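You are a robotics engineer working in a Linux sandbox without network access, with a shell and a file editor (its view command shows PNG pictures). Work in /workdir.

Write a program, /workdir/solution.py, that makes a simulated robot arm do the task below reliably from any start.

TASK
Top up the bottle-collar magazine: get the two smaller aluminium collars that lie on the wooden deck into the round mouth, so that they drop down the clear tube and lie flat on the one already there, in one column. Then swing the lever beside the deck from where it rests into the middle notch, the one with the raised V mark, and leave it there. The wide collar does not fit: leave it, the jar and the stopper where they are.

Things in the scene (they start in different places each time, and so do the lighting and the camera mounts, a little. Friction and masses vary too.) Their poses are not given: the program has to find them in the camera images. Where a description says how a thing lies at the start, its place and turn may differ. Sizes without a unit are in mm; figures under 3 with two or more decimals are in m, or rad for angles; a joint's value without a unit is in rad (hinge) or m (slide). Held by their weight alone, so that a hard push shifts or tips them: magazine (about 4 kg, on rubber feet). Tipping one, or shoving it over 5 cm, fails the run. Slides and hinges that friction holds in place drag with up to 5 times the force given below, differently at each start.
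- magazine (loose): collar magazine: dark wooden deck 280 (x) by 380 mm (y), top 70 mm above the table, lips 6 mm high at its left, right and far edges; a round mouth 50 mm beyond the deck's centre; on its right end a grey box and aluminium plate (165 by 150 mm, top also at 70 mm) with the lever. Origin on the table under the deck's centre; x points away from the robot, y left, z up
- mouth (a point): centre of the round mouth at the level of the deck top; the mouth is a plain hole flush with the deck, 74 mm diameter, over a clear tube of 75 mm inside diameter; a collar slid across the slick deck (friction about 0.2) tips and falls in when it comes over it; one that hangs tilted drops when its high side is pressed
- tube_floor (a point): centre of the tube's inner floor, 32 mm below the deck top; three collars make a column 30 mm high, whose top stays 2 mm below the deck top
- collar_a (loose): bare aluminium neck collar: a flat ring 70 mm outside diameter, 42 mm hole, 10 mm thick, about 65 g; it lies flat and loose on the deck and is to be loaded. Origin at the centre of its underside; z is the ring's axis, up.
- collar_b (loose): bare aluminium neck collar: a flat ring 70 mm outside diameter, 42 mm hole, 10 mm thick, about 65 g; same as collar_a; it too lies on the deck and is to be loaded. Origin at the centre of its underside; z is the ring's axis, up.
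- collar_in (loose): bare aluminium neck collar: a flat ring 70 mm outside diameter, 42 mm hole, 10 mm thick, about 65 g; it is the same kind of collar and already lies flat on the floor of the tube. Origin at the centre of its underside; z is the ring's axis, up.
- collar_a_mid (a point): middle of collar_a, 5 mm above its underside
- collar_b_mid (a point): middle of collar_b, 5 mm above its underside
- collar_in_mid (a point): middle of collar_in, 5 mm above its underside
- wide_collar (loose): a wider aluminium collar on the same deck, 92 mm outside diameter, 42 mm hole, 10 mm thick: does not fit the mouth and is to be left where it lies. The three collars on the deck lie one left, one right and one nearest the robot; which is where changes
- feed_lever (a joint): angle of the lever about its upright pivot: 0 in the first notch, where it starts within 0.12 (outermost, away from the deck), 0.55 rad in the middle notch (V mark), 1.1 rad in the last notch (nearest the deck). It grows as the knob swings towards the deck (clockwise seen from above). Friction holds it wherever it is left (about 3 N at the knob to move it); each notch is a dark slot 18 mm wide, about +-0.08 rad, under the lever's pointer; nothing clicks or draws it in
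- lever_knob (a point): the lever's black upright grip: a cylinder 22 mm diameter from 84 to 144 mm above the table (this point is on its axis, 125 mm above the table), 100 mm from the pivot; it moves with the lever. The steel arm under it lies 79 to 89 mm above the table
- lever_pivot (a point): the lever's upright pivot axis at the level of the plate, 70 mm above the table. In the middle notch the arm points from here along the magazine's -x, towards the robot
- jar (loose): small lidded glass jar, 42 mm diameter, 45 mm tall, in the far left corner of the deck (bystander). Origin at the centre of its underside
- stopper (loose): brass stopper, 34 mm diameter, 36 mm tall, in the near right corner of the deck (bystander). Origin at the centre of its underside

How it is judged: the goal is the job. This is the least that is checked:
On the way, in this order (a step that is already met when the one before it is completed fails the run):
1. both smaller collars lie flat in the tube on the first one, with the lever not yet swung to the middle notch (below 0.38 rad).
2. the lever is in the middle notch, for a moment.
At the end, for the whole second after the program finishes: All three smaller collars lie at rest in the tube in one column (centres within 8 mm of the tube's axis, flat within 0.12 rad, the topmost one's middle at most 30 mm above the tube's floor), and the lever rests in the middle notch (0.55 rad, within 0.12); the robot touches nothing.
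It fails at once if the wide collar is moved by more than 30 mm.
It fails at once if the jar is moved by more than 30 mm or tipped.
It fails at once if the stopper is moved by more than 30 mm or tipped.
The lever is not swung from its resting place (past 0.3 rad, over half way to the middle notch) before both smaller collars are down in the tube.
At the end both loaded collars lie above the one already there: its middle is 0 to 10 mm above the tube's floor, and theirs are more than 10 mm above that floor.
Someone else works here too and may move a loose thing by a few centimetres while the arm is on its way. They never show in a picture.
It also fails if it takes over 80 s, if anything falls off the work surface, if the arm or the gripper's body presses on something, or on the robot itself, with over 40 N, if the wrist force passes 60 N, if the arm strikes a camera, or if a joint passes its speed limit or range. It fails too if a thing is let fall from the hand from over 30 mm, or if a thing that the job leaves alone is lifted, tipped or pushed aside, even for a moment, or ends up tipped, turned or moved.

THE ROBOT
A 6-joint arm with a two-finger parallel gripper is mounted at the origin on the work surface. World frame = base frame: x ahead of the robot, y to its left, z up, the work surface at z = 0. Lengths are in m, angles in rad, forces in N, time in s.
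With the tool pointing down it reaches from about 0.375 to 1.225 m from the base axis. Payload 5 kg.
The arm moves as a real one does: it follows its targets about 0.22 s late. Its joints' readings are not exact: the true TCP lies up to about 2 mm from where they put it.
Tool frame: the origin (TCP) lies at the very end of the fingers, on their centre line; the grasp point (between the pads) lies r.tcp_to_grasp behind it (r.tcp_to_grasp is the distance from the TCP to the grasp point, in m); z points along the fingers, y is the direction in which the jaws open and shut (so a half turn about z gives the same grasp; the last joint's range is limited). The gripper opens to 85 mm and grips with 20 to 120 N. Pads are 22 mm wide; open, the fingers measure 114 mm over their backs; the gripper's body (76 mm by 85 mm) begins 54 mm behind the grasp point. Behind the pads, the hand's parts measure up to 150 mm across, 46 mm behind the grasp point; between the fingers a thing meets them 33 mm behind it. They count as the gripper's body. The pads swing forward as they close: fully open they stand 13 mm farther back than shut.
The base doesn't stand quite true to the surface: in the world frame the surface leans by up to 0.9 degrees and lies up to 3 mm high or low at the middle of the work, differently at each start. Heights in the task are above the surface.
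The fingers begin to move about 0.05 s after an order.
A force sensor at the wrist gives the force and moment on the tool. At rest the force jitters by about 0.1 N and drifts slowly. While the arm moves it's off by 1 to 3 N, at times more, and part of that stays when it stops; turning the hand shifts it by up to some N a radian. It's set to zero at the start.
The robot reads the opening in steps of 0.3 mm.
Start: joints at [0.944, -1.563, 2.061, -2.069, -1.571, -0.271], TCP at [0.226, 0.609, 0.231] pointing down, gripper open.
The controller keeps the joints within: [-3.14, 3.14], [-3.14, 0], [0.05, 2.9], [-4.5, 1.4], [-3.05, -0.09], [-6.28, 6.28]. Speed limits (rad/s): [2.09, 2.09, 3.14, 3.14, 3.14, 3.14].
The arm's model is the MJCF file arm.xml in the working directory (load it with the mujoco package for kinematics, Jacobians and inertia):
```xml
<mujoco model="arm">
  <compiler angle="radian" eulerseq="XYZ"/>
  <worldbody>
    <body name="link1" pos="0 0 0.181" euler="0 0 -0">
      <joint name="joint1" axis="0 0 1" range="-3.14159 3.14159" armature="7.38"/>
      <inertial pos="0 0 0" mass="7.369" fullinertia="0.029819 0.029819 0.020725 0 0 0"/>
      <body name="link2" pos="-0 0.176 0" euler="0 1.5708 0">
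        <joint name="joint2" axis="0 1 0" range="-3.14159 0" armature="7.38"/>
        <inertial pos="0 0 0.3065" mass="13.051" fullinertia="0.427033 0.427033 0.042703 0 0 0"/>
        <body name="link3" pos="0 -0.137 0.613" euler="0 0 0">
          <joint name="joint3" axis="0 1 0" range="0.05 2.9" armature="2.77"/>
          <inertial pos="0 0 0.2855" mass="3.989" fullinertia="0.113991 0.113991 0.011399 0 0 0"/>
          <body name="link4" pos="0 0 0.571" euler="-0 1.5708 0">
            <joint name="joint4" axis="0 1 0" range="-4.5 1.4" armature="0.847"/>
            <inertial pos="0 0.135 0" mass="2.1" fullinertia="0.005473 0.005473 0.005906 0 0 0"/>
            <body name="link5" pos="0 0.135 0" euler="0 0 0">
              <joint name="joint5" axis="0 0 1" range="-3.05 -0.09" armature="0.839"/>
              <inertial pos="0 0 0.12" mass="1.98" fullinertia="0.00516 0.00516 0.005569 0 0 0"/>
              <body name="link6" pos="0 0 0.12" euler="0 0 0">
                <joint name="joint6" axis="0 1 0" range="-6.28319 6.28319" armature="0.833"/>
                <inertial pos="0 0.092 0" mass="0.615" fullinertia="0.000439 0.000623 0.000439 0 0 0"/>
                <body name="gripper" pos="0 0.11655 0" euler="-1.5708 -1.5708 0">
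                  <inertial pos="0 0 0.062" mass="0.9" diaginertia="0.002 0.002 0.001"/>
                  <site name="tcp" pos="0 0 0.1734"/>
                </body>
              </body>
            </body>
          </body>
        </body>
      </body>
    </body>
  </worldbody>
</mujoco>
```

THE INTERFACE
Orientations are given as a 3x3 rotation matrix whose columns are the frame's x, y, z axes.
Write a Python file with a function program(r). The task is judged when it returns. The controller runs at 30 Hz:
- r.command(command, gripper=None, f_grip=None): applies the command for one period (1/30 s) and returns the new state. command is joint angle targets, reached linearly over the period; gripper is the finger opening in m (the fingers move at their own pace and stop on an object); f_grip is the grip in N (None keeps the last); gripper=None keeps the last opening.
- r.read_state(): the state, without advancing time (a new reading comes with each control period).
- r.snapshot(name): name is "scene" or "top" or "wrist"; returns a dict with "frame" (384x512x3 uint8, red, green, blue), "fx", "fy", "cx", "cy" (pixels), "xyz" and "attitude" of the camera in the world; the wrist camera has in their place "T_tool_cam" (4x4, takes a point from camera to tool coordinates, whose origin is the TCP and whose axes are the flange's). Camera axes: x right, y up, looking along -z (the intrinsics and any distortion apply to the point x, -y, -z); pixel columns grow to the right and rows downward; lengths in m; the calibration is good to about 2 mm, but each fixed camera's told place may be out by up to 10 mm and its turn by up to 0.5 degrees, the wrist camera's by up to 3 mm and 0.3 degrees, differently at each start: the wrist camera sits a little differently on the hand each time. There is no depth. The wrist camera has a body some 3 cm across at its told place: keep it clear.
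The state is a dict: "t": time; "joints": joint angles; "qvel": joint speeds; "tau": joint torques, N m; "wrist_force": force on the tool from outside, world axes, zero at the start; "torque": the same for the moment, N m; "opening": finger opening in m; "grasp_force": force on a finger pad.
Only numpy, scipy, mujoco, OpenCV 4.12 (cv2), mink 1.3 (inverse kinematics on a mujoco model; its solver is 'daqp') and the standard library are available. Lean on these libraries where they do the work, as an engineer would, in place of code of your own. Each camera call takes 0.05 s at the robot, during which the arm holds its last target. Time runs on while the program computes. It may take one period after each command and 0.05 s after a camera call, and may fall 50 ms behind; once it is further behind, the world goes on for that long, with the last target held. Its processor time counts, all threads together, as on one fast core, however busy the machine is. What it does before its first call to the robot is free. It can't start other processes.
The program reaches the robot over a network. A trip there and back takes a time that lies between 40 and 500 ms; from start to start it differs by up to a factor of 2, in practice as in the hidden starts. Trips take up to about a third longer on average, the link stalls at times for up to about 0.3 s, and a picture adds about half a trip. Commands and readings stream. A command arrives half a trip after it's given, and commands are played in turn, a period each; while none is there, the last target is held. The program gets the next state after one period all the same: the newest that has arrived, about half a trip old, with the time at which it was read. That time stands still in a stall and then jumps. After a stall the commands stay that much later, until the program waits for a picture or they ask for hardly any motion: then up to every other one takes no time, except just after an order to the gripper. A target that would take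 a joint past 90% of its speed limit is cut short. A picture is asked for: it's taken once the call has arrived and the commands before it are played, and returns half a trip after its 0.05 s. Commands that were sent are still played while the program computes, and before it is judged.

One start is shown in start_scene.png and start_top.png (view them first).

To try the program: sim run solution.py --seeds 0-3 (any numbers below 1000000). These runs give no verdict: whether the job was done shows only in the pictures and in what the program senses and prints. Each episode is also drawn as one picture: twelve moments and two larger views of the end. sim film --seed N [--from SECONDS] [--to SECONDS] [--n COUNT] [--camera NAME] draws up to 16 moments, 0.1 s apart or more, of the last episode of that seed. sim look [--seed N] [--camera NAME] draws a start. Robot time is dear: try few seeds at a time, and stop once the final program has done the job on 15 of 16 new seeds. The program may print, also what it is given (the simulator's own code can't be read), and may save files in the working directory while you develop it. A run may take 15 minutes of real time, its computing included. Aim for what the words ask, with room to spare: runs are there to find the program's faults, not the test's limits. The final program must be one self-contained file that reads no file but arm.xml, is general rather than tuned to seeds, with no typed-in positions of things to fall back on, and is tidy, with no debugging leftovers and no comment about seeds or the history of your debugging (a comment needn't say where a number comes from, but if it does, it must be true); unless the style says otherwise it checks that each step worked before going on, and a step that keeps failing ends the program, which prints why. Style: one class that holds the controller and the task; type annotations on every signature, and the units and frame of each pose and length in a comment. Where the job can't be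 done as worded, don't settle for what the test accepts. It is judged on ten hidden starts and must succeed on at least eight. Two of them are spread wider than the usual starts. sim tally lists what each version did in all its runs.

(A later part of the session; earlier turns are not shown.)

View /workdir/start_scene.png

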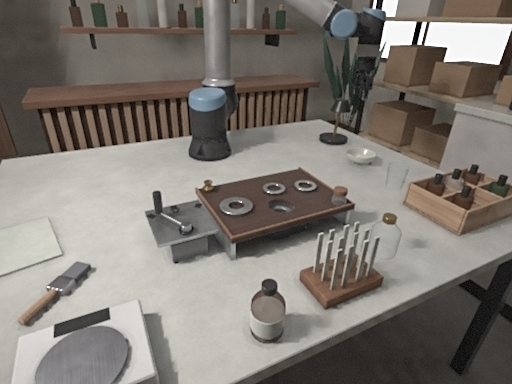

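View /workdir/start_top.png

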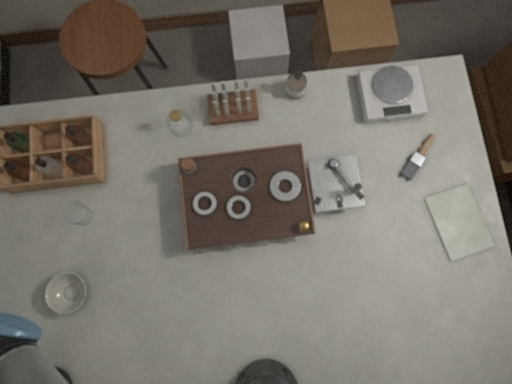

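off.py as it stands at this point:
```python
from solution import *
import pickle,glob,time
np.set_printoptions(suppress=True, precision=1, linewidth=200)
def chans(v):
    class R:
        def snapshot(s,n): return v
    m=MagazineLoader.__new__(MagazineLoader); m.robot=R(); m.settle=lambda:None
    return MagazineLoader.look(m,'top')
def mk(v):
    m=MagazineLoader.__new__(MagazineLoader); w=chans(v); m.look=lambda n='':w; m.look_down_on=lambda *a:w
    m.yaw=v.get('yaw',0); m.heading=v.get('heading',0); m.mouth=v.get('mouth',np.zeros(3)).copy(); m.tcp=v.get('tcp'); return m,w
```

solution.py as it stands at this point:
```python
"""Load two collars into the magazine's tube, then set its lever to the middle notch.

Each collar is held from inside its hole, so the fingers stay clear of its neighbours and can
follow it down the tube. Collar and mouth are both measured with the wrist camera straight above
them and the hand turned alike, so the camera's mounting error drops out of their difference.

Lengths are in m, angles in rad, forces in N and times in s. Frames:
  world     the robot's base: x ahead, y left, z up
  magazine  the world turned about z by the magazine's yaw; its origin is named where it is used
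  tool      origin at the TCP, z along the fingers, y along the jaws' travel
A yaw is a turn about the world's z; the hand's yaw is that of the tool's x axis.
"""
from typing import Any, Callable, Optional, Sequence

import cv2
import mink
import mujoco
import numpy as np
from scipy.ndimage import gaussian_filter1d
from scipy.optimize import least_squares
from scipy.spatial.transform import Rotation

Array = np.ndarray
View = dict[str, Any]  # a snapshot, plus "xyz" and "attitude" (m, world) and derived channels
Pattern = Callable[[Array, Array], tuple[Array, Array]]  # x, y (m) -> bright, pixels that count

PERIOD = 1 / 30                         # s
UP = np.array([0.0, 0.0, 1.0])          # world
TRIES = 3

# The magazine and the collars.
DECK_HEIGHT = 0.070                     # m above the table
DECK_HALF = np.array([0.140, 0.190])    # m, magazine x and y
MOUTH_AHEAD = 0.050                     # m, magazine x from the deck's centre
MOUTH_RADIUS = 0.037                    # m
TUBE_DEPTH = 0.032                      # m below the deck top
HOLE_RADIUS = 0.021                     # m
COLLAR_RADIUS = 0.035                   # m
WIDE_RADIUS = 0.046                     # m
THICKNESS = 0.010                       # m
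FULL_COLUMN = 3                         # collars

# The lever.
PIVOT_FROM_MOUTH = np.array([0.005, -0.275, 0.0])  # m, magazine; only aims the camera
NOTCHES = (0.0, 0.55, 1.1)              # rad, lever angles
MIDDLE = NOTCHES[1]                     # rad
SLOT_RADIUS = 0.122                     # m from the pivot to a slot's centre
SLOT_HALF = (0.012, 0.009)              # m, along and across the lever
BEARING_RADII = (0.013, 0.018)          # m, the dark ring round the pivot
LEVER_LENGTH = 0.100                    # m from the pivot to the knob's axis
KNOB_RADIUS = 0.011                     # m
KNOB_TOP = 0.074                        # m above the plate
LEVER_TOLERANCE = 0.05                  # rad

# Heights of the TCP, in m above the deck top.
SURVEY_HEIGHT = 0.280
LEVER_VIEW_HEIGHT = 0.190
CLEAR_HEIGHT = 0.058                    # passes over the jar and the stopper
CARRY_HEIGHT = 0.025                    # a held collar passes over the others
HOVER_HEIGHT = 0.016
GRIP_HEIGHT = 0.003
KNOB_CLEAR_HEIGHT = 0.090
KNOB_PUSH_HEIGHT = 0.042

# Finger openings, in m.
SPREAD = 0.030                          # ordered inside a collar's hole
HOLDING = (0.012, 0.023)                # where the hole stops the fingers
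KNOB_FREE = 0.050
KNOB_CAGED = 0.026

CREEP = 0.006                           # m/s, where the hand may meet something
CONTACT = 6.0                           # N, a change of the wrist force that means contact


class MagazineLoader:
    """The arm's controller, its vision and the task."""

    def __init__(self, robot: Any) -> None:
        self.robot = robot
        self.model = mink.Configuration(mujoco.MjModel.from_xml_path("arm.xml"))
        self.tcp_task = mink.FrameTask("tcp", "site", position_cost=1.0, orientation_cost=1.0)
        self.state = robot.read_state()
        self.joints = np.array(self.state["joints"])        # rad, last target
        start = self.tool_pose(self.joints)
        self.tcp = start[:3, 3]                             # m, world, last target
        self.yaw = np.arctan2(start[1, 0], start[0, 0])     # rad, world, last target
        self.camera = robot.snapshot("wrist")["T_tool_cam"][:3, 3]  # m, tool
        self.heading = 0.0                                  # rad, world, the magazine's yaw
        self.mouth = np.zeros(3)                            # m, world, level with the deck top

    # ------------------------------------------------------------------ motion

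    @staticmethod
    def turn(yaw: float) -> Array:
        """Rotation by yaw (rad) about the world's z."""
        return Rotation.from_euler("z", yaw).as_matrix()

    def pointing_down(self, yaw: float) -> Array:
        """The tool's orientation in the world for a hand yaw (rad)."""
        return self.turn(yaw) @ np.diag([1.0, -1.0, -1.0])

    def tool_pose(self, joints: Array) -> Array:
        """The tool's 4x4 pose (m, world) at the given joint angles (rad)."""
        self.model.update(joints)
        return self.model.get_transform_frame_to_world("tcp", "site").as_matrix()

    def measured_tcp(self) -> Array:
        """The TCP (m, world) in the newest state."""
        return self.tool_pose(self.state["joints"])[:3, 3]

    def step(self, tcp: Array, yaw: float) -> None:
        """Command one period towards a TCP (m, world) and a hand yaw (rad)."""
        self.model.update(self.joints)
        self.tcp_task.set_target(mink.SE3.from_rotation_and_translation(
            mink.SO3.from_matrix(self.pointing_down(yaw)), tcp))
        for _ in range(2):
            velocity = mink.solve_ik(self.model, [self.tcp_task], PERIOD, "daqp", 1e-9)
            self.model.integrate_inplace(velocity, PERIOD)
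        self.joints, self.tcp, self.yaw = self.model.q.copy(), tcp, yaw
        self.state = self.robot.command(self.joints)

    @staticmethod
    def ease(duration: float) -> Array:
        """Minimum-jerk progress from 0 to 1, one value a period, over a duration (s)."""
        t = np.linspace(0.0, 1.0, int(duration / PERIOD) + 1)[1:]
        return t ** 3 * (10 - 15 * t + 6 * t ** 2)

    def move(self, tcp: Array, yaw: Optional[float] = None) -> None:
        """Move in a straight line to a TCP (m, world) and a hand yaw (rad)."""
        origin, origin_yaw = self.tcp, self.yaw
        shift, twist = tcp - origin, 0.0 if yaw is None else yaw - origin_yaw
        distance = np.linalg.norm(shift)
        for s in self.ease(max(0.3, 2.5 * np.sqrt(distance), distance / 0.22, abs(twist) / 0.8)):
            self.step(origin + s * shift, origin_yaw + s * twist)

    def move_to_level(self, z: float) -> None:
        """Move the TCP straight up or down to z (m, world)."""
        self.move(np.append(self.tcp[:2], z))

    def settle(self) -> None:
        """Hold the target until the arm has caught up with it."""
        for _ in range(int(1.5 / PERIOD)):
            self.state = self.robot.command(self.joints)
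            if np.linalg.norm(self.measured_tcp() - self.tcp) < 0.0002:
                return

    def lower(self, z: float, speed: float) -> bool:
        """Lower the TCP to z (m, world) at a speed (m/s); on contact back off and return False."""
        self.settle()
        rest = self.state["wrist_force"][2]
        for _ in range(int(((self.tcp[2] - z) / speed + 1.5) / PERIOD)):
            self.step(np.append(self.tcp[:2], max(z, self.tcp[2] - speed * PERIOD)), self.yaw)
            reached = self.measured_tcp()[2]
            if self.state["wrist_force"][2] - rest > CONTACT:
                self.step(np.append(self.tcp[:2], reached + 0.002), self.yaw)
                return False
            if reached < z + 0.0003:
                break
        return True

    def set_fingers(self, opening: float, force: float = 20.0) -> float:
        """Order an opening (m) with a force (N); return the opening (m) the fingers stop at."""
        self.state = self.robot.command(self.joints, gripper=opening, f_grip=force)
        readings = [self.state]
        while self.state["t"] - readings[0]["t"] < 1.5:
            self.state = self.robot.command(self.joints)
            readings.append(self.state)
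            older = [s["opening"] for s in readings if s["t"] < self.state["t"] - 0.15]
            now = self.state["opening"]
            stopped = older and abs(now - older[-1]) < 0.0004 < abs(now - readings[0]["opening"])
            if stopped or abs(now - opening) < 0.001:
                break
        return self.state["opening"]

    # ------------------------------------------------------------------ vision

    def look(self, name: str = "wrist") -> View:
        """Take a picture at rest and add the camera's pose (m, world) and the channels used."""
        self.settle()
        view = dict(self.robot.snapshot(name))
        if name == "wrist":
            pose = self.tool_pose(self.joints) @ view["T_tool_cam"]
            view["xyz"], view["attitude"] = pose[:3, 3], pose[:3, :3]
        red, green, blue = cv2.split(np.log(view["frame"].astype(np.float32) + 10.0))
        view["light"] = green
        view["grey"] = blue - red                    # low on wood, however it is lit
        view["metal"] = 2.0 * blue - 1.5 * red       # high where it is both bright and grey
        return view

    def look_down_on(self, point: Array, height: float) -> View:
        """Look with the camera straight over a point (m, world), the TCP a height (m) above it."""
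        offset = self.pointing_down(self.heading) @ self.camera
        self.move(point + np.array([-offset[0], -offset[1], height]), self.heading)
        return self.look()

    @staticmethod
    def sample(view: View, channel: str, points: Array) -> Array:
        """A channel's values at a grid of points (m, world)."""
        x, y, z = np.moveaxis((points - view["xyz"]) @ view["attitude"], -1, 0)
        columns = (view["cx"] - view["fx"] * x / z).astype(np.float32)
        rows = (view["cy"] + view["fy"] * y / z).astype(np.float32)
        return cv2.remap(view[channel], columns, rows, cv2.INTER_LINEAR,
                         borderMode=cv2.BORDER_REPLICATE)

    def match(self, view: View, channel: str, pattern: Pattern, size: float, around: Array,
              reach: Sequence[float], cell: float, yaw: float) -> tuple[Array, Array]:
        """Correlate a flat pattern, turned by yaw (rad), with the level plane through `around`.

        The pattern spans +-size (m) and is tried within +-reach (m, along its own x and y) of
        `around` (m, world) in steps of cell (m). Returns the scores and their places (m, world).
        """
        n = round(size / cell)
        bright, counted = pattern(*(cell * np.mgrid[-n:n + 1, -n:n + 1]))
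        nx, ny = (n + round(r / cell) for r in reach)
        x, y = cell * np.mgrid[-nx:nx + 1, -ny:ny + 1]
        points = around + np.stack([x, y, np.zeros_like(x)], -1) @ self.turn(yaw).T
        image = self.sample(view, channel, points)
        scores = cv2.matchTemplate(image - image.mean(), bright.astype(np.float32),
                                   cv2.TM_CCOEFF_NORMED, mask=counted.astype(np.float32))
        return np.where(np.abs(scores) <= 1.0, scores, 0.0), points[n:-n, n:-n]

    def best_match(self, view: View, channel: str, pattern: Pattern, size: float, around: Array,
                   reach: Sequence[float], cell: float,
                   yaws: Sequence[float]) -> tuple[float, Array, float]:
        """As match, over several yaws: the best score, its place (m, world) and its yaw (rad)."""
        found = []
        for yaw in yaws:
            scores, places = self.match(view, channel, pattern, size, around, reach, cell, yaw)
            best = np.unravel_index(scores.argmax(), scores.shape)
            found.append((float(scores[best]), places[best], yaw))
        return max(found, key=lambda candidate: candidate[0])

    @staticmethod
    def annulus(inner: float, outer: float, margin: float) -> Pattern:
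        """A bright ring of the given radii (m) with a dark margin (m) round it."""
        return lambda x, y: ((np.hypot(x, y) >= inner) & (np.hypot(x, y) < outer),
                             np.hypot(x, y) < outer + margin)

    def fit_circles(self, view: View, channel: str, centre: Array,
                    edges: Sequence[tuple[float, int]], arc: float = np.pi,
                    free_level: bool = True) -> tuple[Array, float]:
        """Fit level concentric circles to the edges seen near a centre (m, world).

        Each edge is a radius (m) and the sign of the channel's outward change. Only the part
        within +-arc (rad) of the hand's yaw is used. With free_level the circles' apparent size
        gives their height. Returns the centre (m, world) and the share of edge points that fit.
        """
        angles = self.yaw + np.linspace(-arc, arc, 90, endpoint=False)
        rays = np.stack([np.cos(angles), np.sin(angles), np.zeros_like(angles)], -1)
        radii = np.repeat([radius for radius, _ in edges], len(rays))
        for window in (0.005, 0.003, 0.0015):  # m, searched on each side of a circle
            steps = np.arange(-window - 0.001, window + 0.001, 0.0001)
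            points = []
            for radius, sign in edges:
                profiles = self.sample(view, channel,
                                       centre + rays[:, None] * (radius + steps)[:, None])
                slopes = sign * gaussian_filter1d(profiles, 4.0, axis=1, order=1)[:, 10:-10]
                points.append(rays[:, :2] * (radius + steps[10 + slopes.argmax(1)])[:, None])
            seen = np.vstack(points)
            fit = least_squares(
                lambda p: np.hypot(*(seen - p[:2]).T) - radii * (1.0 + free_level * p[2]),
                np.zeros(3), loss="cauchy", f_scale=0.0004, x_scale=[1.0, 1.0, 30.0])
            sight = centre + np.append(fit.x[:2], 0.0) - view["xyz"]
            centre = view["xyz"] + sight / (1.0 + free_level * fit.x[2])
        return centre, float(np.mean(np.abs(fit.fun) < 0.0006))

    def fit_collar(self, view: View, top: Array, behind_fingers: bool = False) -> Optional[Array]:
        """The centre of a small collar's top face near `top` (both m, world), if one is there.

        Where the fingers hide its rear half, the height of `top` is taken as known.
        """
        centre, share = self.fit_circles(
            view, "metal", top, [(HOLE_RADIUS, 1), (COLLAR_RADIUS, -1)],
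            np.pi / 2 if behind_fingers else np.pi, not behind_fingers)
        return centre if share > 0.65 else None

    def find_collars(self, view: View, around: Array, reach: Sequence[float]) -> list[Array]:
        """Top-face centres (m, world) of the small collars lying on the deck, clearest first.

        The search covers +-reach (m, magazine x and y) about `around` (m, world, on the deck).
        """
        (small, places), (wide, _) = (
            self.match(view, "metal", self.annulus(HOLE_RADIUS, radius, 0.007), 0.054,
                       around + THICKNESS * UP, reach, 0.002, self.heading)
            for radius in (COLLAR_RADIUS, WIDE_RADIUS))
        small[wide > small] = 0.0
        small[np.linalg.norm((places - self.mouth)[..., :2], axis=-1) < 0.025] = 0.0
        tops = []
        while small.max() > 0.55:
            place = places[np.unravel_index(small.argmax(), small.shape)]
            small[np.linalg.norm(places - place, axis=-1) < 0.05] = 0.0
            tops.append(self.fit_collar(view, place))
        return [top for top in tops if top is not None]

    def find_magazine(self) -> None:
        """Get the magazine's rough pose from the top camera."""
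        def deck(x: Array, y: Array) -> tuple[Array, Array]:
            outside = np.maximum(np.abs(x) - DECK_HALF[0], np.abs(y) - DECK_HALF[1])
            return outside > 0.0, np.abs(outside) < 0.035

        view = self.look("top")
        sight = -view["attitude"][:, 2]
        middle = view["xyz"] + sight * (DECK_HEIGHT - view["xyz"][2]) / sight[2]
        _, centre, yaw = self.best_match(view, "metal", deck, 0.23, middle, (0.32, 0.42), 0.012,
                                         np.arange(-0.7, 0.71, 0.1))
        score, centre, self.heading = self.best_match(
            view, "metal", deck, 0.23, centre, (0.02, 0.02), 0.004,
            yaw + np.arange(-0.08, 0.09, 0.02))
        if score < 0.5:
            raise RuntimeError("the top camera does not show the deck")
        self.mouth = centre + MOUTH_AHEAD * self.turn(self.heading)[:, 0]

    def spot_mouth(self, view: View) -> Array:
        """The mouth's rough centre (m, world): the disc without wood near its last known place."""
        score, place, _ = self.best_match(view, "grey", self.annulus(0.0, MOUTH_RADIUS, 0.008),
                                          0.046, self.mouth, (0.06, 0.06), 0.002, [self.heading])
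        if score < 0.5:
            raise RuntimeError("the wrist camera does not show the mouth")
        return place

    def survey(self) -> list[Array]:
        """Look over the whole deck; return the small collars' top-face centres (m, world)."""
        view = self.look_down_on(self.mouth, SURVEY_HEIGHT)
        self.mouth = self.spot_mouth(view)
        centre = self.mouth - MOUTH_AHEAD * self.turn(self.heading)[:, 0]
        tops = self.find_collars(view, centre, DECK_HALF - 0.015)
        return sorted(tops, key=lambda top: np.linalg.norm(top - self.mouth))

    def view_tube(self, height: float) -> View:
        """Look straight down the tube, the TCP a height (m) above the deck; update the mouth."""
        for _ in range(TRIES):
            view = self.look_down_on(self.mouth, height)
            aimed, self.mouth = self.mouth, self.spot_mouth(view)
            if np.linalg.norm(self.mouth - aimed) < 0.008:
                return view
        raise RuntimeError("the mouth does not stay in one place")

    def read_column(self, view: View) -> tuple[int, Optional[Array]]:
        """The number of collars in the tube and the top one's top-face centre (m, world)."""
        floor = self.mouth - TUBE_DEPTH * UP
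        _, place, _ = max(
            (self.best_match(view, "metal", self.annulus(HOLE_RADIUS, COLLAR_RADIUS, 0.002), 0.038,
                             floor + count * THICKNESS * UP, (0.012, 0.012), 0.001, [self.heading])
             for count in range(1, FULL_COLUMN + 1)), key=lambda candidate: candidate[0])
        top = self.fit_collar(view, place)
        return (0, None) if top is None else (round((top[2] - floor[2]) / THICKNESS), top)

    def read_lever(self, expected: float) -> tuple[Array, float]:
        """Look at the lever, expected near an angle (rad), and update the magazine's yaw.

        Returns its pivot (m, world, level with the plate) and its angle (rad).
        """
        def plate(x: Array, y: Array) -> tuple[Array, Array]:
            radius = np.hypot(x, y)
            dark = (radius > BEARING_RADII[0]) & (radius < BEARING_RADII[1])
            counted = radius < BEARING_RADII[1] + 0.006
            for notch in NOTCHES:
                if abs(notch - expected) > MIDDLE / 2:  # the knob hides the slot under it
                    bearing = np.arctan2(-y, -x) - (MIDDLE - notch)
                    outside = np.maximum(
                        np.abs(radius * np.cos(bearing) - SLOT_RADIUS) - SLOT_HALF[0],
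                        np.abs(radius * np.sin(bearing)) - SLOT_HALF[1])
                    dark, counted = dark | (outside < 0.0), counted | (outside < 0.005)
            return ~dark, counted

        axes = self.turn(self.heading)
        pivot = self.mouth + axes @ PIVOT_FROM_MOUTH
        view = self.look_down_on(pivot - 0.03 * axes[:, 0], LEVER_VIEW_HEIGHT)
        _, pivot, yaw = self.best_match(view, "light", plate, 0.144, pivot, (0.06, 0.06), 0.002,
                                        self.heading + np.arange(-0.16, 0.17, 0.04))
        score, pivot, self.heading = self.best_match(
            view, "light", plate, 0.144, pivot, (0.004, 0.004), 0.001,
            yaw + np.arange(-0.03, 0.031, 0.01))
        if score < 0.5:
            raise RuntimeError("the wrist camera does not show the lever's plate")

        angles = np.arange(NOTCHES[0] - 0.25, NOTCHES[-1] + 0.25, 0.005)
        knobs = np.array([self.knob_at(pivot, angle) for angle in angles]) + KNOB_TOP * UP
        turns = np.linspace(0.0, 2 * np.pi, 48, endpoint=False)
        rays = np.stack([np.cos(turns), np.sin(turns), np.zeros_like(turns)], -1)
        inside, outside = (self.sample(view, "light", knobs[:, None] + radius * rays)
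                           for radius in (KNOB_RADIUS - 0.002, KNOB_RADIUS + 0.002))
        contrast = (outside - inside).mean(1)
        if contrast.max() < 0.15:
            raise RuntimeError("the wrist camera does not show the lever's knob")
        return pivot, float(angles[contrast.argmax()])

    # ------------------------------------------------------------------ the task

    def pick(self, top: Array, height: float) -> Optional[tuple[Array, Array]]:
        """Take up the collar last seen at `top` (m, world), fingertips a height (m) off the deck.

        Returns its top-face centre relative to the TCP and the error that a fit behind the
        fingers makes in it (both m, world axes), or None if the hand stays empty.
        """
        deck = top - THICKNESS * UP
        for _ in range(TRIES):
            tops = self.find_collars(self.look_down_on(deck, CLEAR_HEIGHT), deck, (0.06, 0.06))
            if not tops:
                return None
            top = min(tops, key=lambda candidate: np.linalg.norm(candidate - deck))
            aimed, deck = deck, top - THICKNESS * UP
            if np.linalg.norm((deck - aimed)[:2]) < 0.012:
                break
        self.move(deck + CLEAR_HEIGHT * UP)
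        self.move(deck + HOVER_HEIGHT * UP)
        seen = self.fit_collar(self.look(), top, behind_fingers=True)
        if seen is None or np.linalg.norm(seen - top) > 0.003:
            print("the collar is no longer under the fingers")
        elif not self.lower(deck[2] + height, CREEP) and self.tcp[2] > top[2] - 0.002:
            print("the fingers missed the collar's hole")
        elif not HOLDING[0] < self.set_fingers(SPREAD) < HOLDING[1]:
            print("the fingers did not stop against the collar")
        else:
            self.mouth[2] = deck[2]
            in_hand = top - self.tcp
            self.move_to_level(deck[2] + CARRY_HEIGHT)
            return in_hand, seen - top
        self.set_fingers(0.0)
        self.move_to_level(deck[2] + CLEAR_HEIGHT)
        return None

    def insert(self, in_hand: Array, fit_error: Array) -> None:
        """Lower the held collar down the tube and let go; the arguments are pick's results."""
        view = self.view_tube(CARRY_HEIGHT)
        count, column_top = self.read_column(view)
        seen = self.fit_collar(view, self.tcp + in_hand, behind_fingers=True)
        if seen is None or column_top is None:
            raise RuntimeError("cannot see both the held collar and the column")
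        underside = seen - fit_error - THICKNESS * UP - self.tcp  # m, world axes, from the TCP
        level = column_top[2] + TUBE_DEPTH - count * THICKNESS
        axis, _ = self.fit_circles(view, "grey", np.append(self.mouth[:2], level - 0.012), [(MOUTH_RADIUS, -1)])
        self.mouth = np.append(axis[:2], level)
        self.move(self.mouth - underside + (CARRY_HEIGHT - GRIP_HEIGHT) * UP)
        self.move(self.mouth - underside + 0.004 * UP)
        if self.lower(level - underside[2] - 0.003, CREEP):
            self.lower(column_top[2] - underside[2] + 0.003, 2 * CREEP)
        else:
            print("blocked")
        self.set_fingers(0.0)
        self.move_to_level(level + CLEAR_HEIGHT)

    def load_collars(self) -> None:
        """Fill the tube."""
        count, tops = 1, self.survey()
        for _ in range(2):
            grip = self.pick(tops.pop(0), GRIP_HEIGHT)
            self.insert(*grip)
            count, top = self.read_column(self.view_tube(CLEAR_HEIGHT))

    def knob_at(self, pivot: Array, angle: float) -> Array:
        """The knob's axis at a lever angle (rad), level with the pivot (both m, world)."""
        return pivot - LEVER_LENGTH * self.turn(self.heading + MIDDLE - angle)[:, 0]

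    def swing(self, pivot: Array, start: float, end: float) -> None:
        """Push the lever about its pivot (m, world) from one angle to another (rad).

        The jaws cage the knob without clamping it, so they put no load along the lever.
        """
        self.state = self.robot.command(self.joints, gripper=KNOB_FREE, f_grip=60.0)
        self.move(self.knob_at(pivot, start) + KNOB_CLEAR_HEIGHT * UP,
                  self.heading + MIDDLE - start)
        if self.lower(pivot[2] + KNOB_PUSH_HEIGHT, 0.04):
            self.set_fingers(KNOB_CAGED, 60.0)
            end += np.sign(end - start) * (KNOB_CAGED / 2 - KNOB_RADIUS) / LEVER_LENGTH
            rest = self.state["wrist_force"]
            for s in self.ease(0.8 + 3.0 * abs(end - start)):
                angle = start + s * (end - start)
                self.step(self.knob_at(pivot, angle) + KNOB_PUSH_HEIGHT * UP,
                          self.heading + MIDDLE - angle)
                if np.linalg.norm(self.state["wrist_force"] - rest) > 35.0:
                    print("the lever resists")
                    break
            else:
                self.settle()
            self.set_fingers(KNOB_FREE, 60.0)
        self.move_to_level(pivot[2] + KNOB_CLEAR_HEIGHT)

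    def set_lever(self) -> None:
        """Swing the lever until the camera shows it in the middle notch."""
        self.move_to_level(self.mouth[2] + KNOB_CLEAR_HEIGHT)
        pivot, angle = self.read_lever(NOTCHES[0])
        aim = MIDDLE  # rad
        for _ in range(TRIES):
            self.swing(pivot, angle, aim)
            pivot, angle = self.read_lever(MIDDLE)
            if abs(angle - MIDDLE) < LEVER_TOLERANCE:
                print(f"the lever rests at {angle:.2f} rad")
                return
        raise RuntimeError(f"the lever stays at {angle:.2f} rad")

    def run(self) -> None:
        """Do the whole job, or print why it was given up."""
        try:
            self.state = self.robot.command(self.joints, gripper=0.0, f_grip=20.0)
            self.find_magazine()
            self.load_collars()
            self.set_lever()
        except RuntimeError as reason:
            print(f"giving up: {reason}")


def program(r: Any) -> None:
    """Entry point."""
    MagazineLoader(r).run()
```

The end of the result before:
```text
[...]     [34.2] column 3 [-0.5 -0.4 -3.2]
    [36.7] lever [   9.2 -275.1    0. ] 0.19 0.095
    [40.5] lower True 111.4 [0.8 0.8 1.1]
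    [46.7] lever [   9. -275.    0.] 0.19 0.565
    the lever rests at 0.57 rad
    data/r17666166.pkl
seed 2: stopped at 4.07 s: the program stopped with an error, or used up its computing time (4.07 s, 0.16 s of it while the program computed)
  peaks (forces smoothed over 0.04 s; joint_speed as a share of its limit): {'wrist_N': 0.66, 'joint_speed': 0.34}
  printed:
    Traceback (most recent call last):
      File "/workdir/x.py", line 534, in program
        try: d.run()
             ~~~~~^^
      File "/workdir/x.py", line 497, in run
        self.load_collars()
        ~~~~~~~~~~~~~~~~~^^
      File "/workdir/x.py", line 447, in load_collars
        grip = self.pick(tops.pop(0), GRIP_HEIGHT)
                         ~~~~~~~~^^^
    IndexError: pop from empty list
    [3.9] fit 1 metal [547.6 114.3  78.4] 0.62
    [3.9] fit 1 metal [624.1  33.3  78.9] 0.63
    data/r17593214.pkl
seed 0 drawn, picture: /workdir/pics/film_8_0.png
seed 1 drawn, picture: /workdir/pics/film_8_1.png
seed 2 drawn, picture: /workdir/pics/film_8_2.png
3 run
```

```bash
cd /workdir; python -c "
from off import *
s,l=pickle.load(open('data/r17666166.pkl','rb'))
ims=[x['frame'][...,::-1] for x in s]
cv2.imwrite('/tmp/m.png',np.vstack([np.hstack(ims[i:i+3]) for i in (0,3,6,9)]))
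cv2.imwrite('/tmp/n.png',np.vstack([np.hstack([cv2.resize(ims[i][0:180,168:348],None,fx=4,fy=4,interpolation=cv2.INTER_CUBIC) for i in j]) for j in((4,5),(8,9))]))
"
```

View /tmp/m.png

View /tmp/n.png

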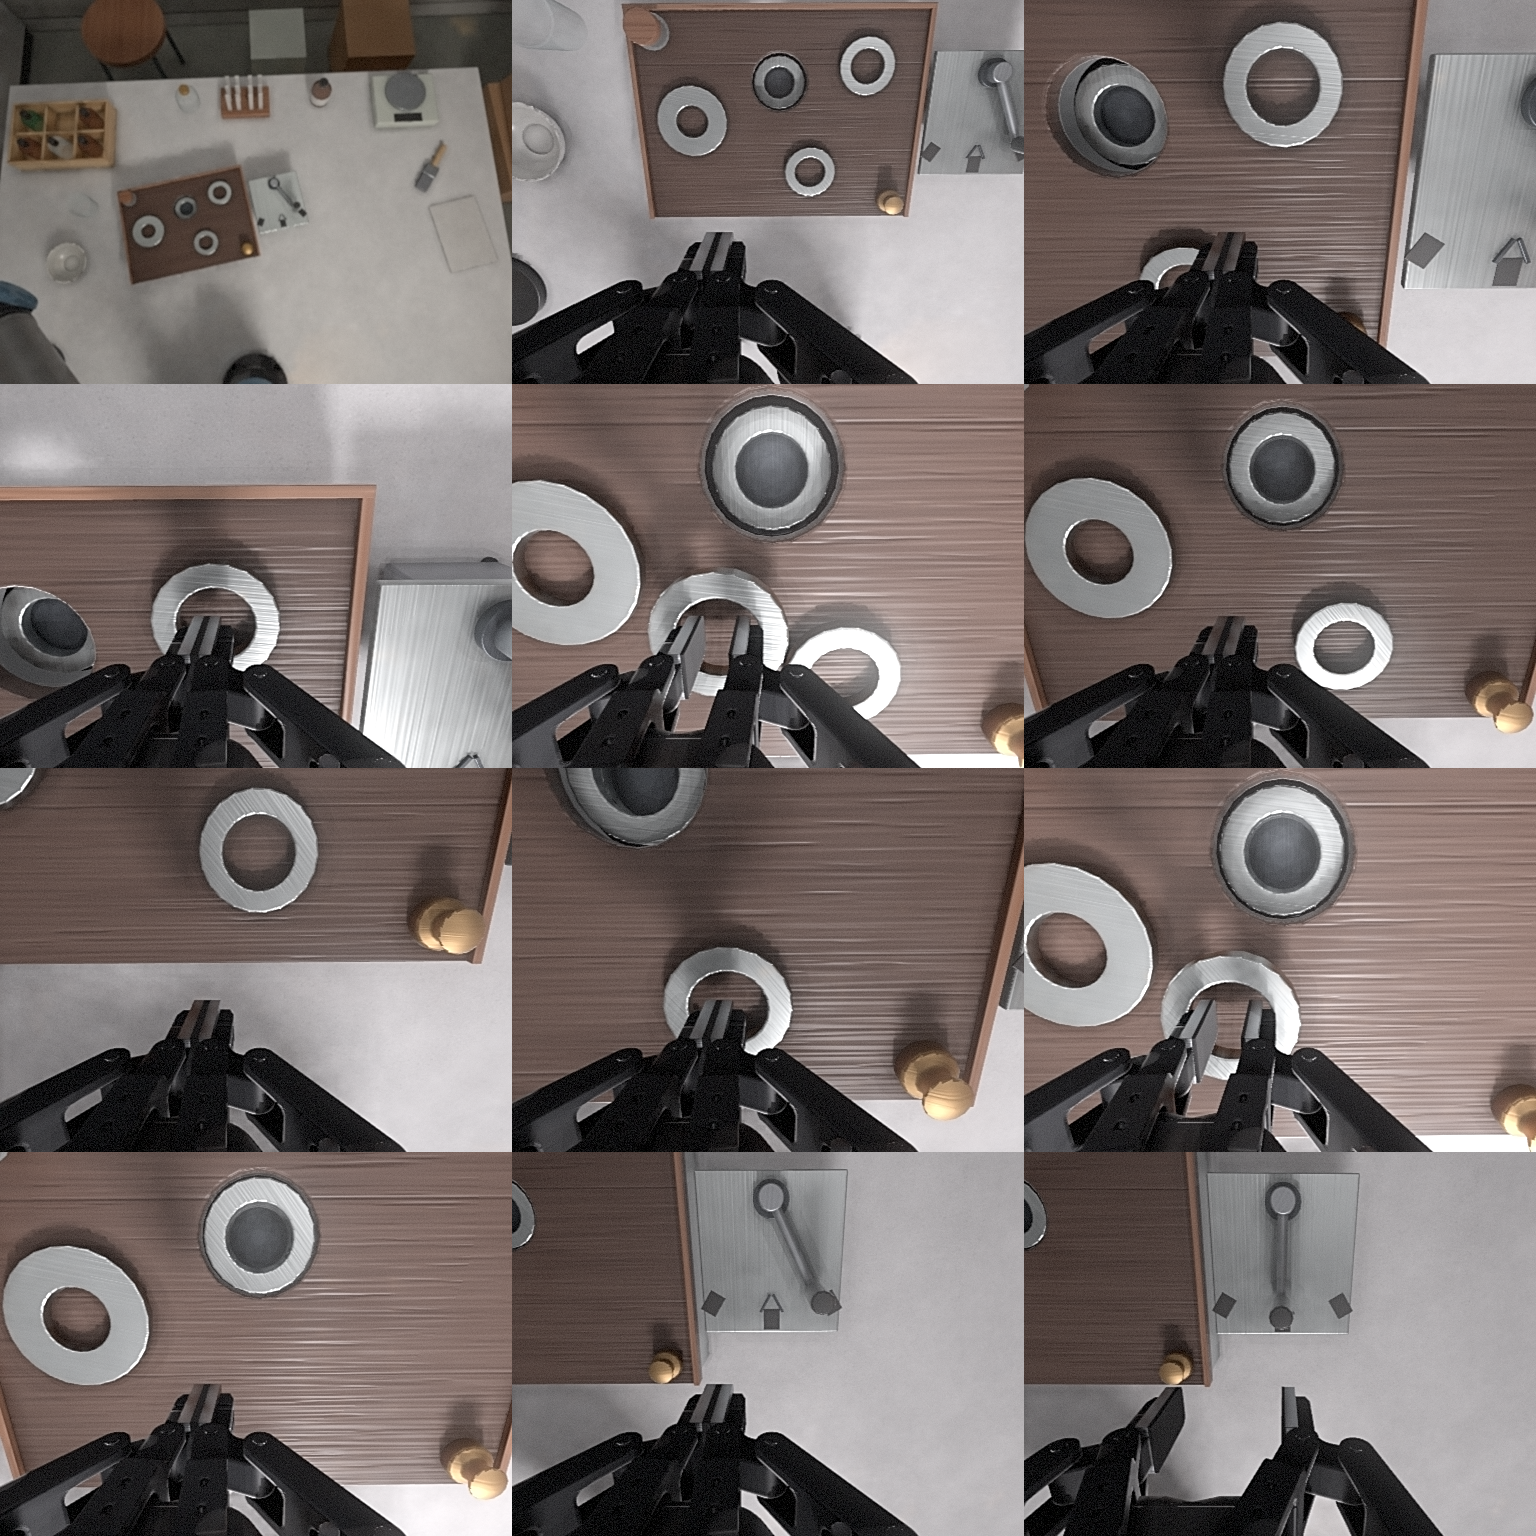

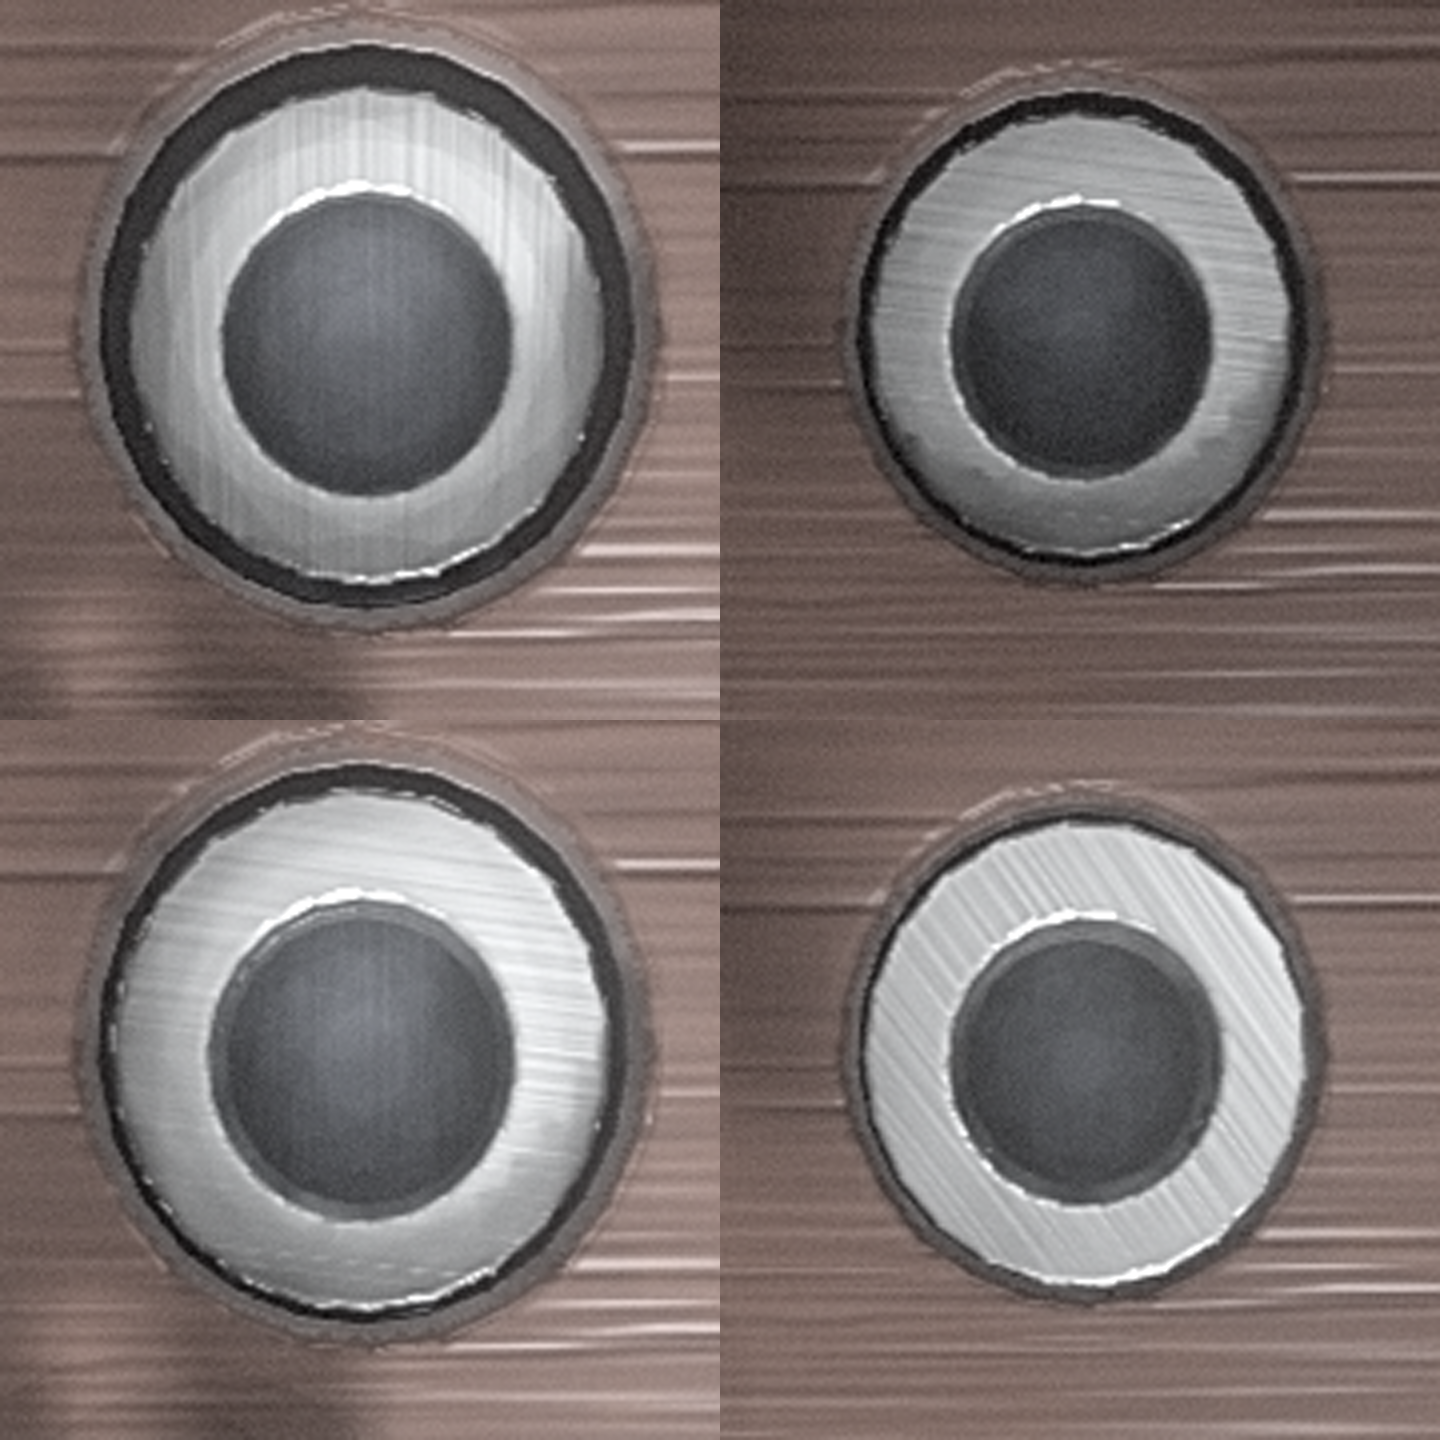

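```bash
cd /workdir; python - <<'E'
s=open('solution.py').read()
s=s.replace('''        radii = np.repeat([radius for radius, _ in edges], len(rays))
''','''        radii, signs = np.repeat(edges, len(rays), axis=0).T
        signs -= signs.mean()  # blur widens a bright ring at both edges; one edge can't show it
''')
s=s.replace('''            fit = least_squares(
                lambda p: np.hypot(*(seen - p[:2]).T) - radii * (1.0 + free_level * p[2]),
                np.zeros(3), loss="cauchy", f_scale=0.0004, x_scale=[1.0, 1.0, 30.0])
''','''            fit = least_squares(  # shift x, shift y, growth, blur
                lambda p: (np.hypot(*(seen - p[:2]).T) - radii * (1.0 + free_level * p[2])
                           + signs * p[3]),
                np.zeros(4), loss="cauchy", f_scale=0.0004, x_scale=[1.0, 1.0, 30.0, 1.0])
''')
s=s.replace("np.abs(fit.fun) < 0.0006","np.abs(fit.fun) < 0.0008")
s=s.replace('''        offset = self.pointing_down(self.heading) @ self.camera
''','''        inset = np.array([0.005, 0.0, 0.0])  # m, tool; keeps a rim clear of the picture's top
        offset = self.pointing_down(self.heading) @ (self.camera - inset)
''')
s=s.replace("np.append(self.mouth[:2], level - 0.012), [(MOUTH","np.append(self.mouth[:2], level), [(MOUTH")
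open('solution.py','w').write(s)
E
cat > replay.py <<'E'
from off import *
import sys
for f in sys.argv[1:]:
    s,l=pickle.load(open(f,'rb')); print(f)
    for i,v in enumerate(s):
        m,w=mk(v); fc=m.fit_circles
        def g(*a,**k):
            o=fc(*a,**k); print('   ',i,v['tag'][1],o[0]*1e3,round(o[1],2)); return o
        m.fit_circles=g
        if v['tag'][1]=='survey': m.survey()
        if v['tag'][1]=='view_tube': m.mouth=m.spot_mouth(w); m.read_column(w); m.fit_circles(w,'grey',m.mouth,[(MOUTH_RADIUS,-1)])
        if v['tag'][1]=='pick': t=m.find_collars(w,np.r_[w['xyz'][:2],.07],(.06,.06))
        if v['tag'][0]=='pick': m.fit_collar(w,t[0],True)
E
python replay.py data/r*.pkl
cat > inj.py <<'E'
_mv=MagazineLoader.move
def mv(s,p,y=None):
    import sys
    if sys._getframe(1).f_code.co_name=='insert':
        p=p+(np.array([.0035,0,0]) if sys._getframe(1).f_locals['count']==1 else np.array([-.002,.003,0]))
    _mv(s,p,y)
MagazineLoader.move=mv
MagazineLoader.set_lever=lambda s:None
E
cat solution.py dev.py inj.py > x.py; sim run x.py --seeds 0,2
```

```text
data/r17592891.pkl
    1 survey [515.6 194.   83.2] 0.97
    1 survey [498.9  -5.3  77.7] 0.94
data/r17593214.pkl
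    1 survey [546.9 114.1  76.1] 0.95
    1 survey [623.6  32.6  75.7] 0.94
data/r17666166.pkl
    1 survey [564.2  86.9  75.5] 0.99
    1 survey [415.4 129.4  79.1] 0.97
    2 pick [562.9  86.5  79.2] 1.0
    3 load_collars [562.4  86.   79.2] 0.99
    4 view_tube [524.4 192.2  46.7] 1.0
    4 view_tube [525.  192.3  69. ] 0.96
    5 view_tube [524.4 192.6  57.7] 0.99
    5 view_tube [524.9 192.4  68.1] 0.97
    6 pick [415.5 129.4  81.2] 1.0
    7 load_collars [415.2 128.7  81.2] 1.0
    8 view_tube [524.5 192.5  58. ] 1.0
    8 view_tube [525.  192.4  68.7] 0.84
    9 view_tube [524.6 191.9  67.6] 1.0
    9 view_tube [525.1 192.5  67.8] 0.96
seed 0: ran (35.83 s, 0.1 s of it while the program computed)
  peaks (forces smoothed over 0.04 s; joint_speed as a share of its limit): {'wrist_N': 36.53, 'joint_speed': 0.41}
  printed:
    [3.5] fit 1 metal [515.6 193.9  84.2] 0.92
    [3.5] fit 1 metal [498.7  -5.3  77.4] 0.99
    [5.5] fit 2 metal [497.8  -5.8  82.2] 0.93
    [7.4] fit 3 metal [496.7  -6.2  82.2] 0.93
    [10.1] lower True 75.2 [0.8 0.7 0.8]
    [10.6] grip 18.1
    [12.5] fit 4 metal [517.4  86.4  51.1] 0.96
    [12.5] column 1 [  0.5  -1.8 -21. ]
    [12.5] fit 4 metal [449.  127.2 104.2] 0.83
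    [12.5] fit 4 grey [516.1  84.9  61.1] 0.82
    [15.8] lower True 73.1 [0.7 0.9 2.8]
    [16.9] lower False 57.1 [ 7.4  4.3 11.8]
    [19.3] fit 5 metal [517.9  84.4  61.9] 0.91
    [19.3] column 2 [  1.4  -2.5 -11.2]
    [20.9] fit 6 metal [515.1 192.   83.8] 0.96
    [23.0] fit 7 metal [514.2 191.4  83.8] 0.91
    [25.9] lower True 76.8 [0.7 0.5 0.6]
    [26.3] grip 17.8
    [28.2] fit 8 metal [517.9  84.1  62.1] 0.87
    [28.2] column 2 [  1.3  -2.8 -11.7]
    [28.2] fit 8 metal [448.5 123.8 105.8] 0.84
    [28.2] fit 8 grey [516.   84.8  61.4] 0.76
    [31.8] lower False 74.1 [0.7 1.  6.2]
    blocked
    [34.3] fit 9 metal [516.6  84.3  72.7] 0.79
    [34.3] column 3 [ 0.1 -2.5 -1.4]
    data/r17792356.pkl
seed 2: ran (35.69 s, 0.2 s of it while the program computed)
  peaks (forces smoothed over 0.04 s; joint_speed as a share of its limit): {'wrist_N': 5.54, 'joint_speed': 0.34}
  printed:
    [3.9] fit 1 metal [546.7 114.2  75.8] 0.93
    [3.9] fit 1 metal [623.6  32.7  76.3] 0.96
    [5.9] fit 2 metal [623.4  33.3  79.4] 1.0
    [7.9] fit 3 metal [622.9  33.2  79.4] 0.98
    [10.6] lower True 72.4 [0.5 0.7 0.5]
    [11.1] grip 17.2
    [12.8] fit 4 metal [689.2  91.8  48. ] 0.97
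    [12.8] column 1 [  0.3   1.5 -21.4]
    [12.8] fit 4 metal [619.9 128.5 101.4] 0.83
    [12.8] fit 4 grey [689.   91.3  52.6] 0.93
    [16.1] lower False 70.0 [2.6 0.9 6.1]
    blocked
    [18.5] fit 5 metal [687.4  92.7  58.3] 0.89
    [18.5] column 2 [ -1.7   1.4 -11.7]
    [20.4] fit 6 metal [547.5 114.3  79.7] 1.0
    [22.4] fit 7 metal [547.  114.1  79.7] 1.0
    [25.1] lower True 72.7 [0.5 0.5 0.6]
    [25.6] grip 16.9
    [27.3] fit 8 metal [687.5  92.7  58.8] 0.87
    [27.3] column 2 [ -1.5   1.4 -10.9]
    [27.3] fit 8 metal [619.6 127.6 101.7] 0.81
    [27.3] fit 8 grey [689.2  89.3  62.7] 0.72
    [30.6] lower True 70.8 [0.9 1.2 1.3]
    [31.9] lower True 64.8 [1.9 2.  1.5]
    [34.2] fit 9 metal [687.9  91.9  68.3] 0.96
    [34.2] column 3 [-1.7  0.6 -2.5]
    data/r17787518.pkl
seed 0 drawn, picture: /workdir/pics/film_10_0.png
seed 2 drawn, picture: /workdir/pics/film_10_2.png
2 run
```

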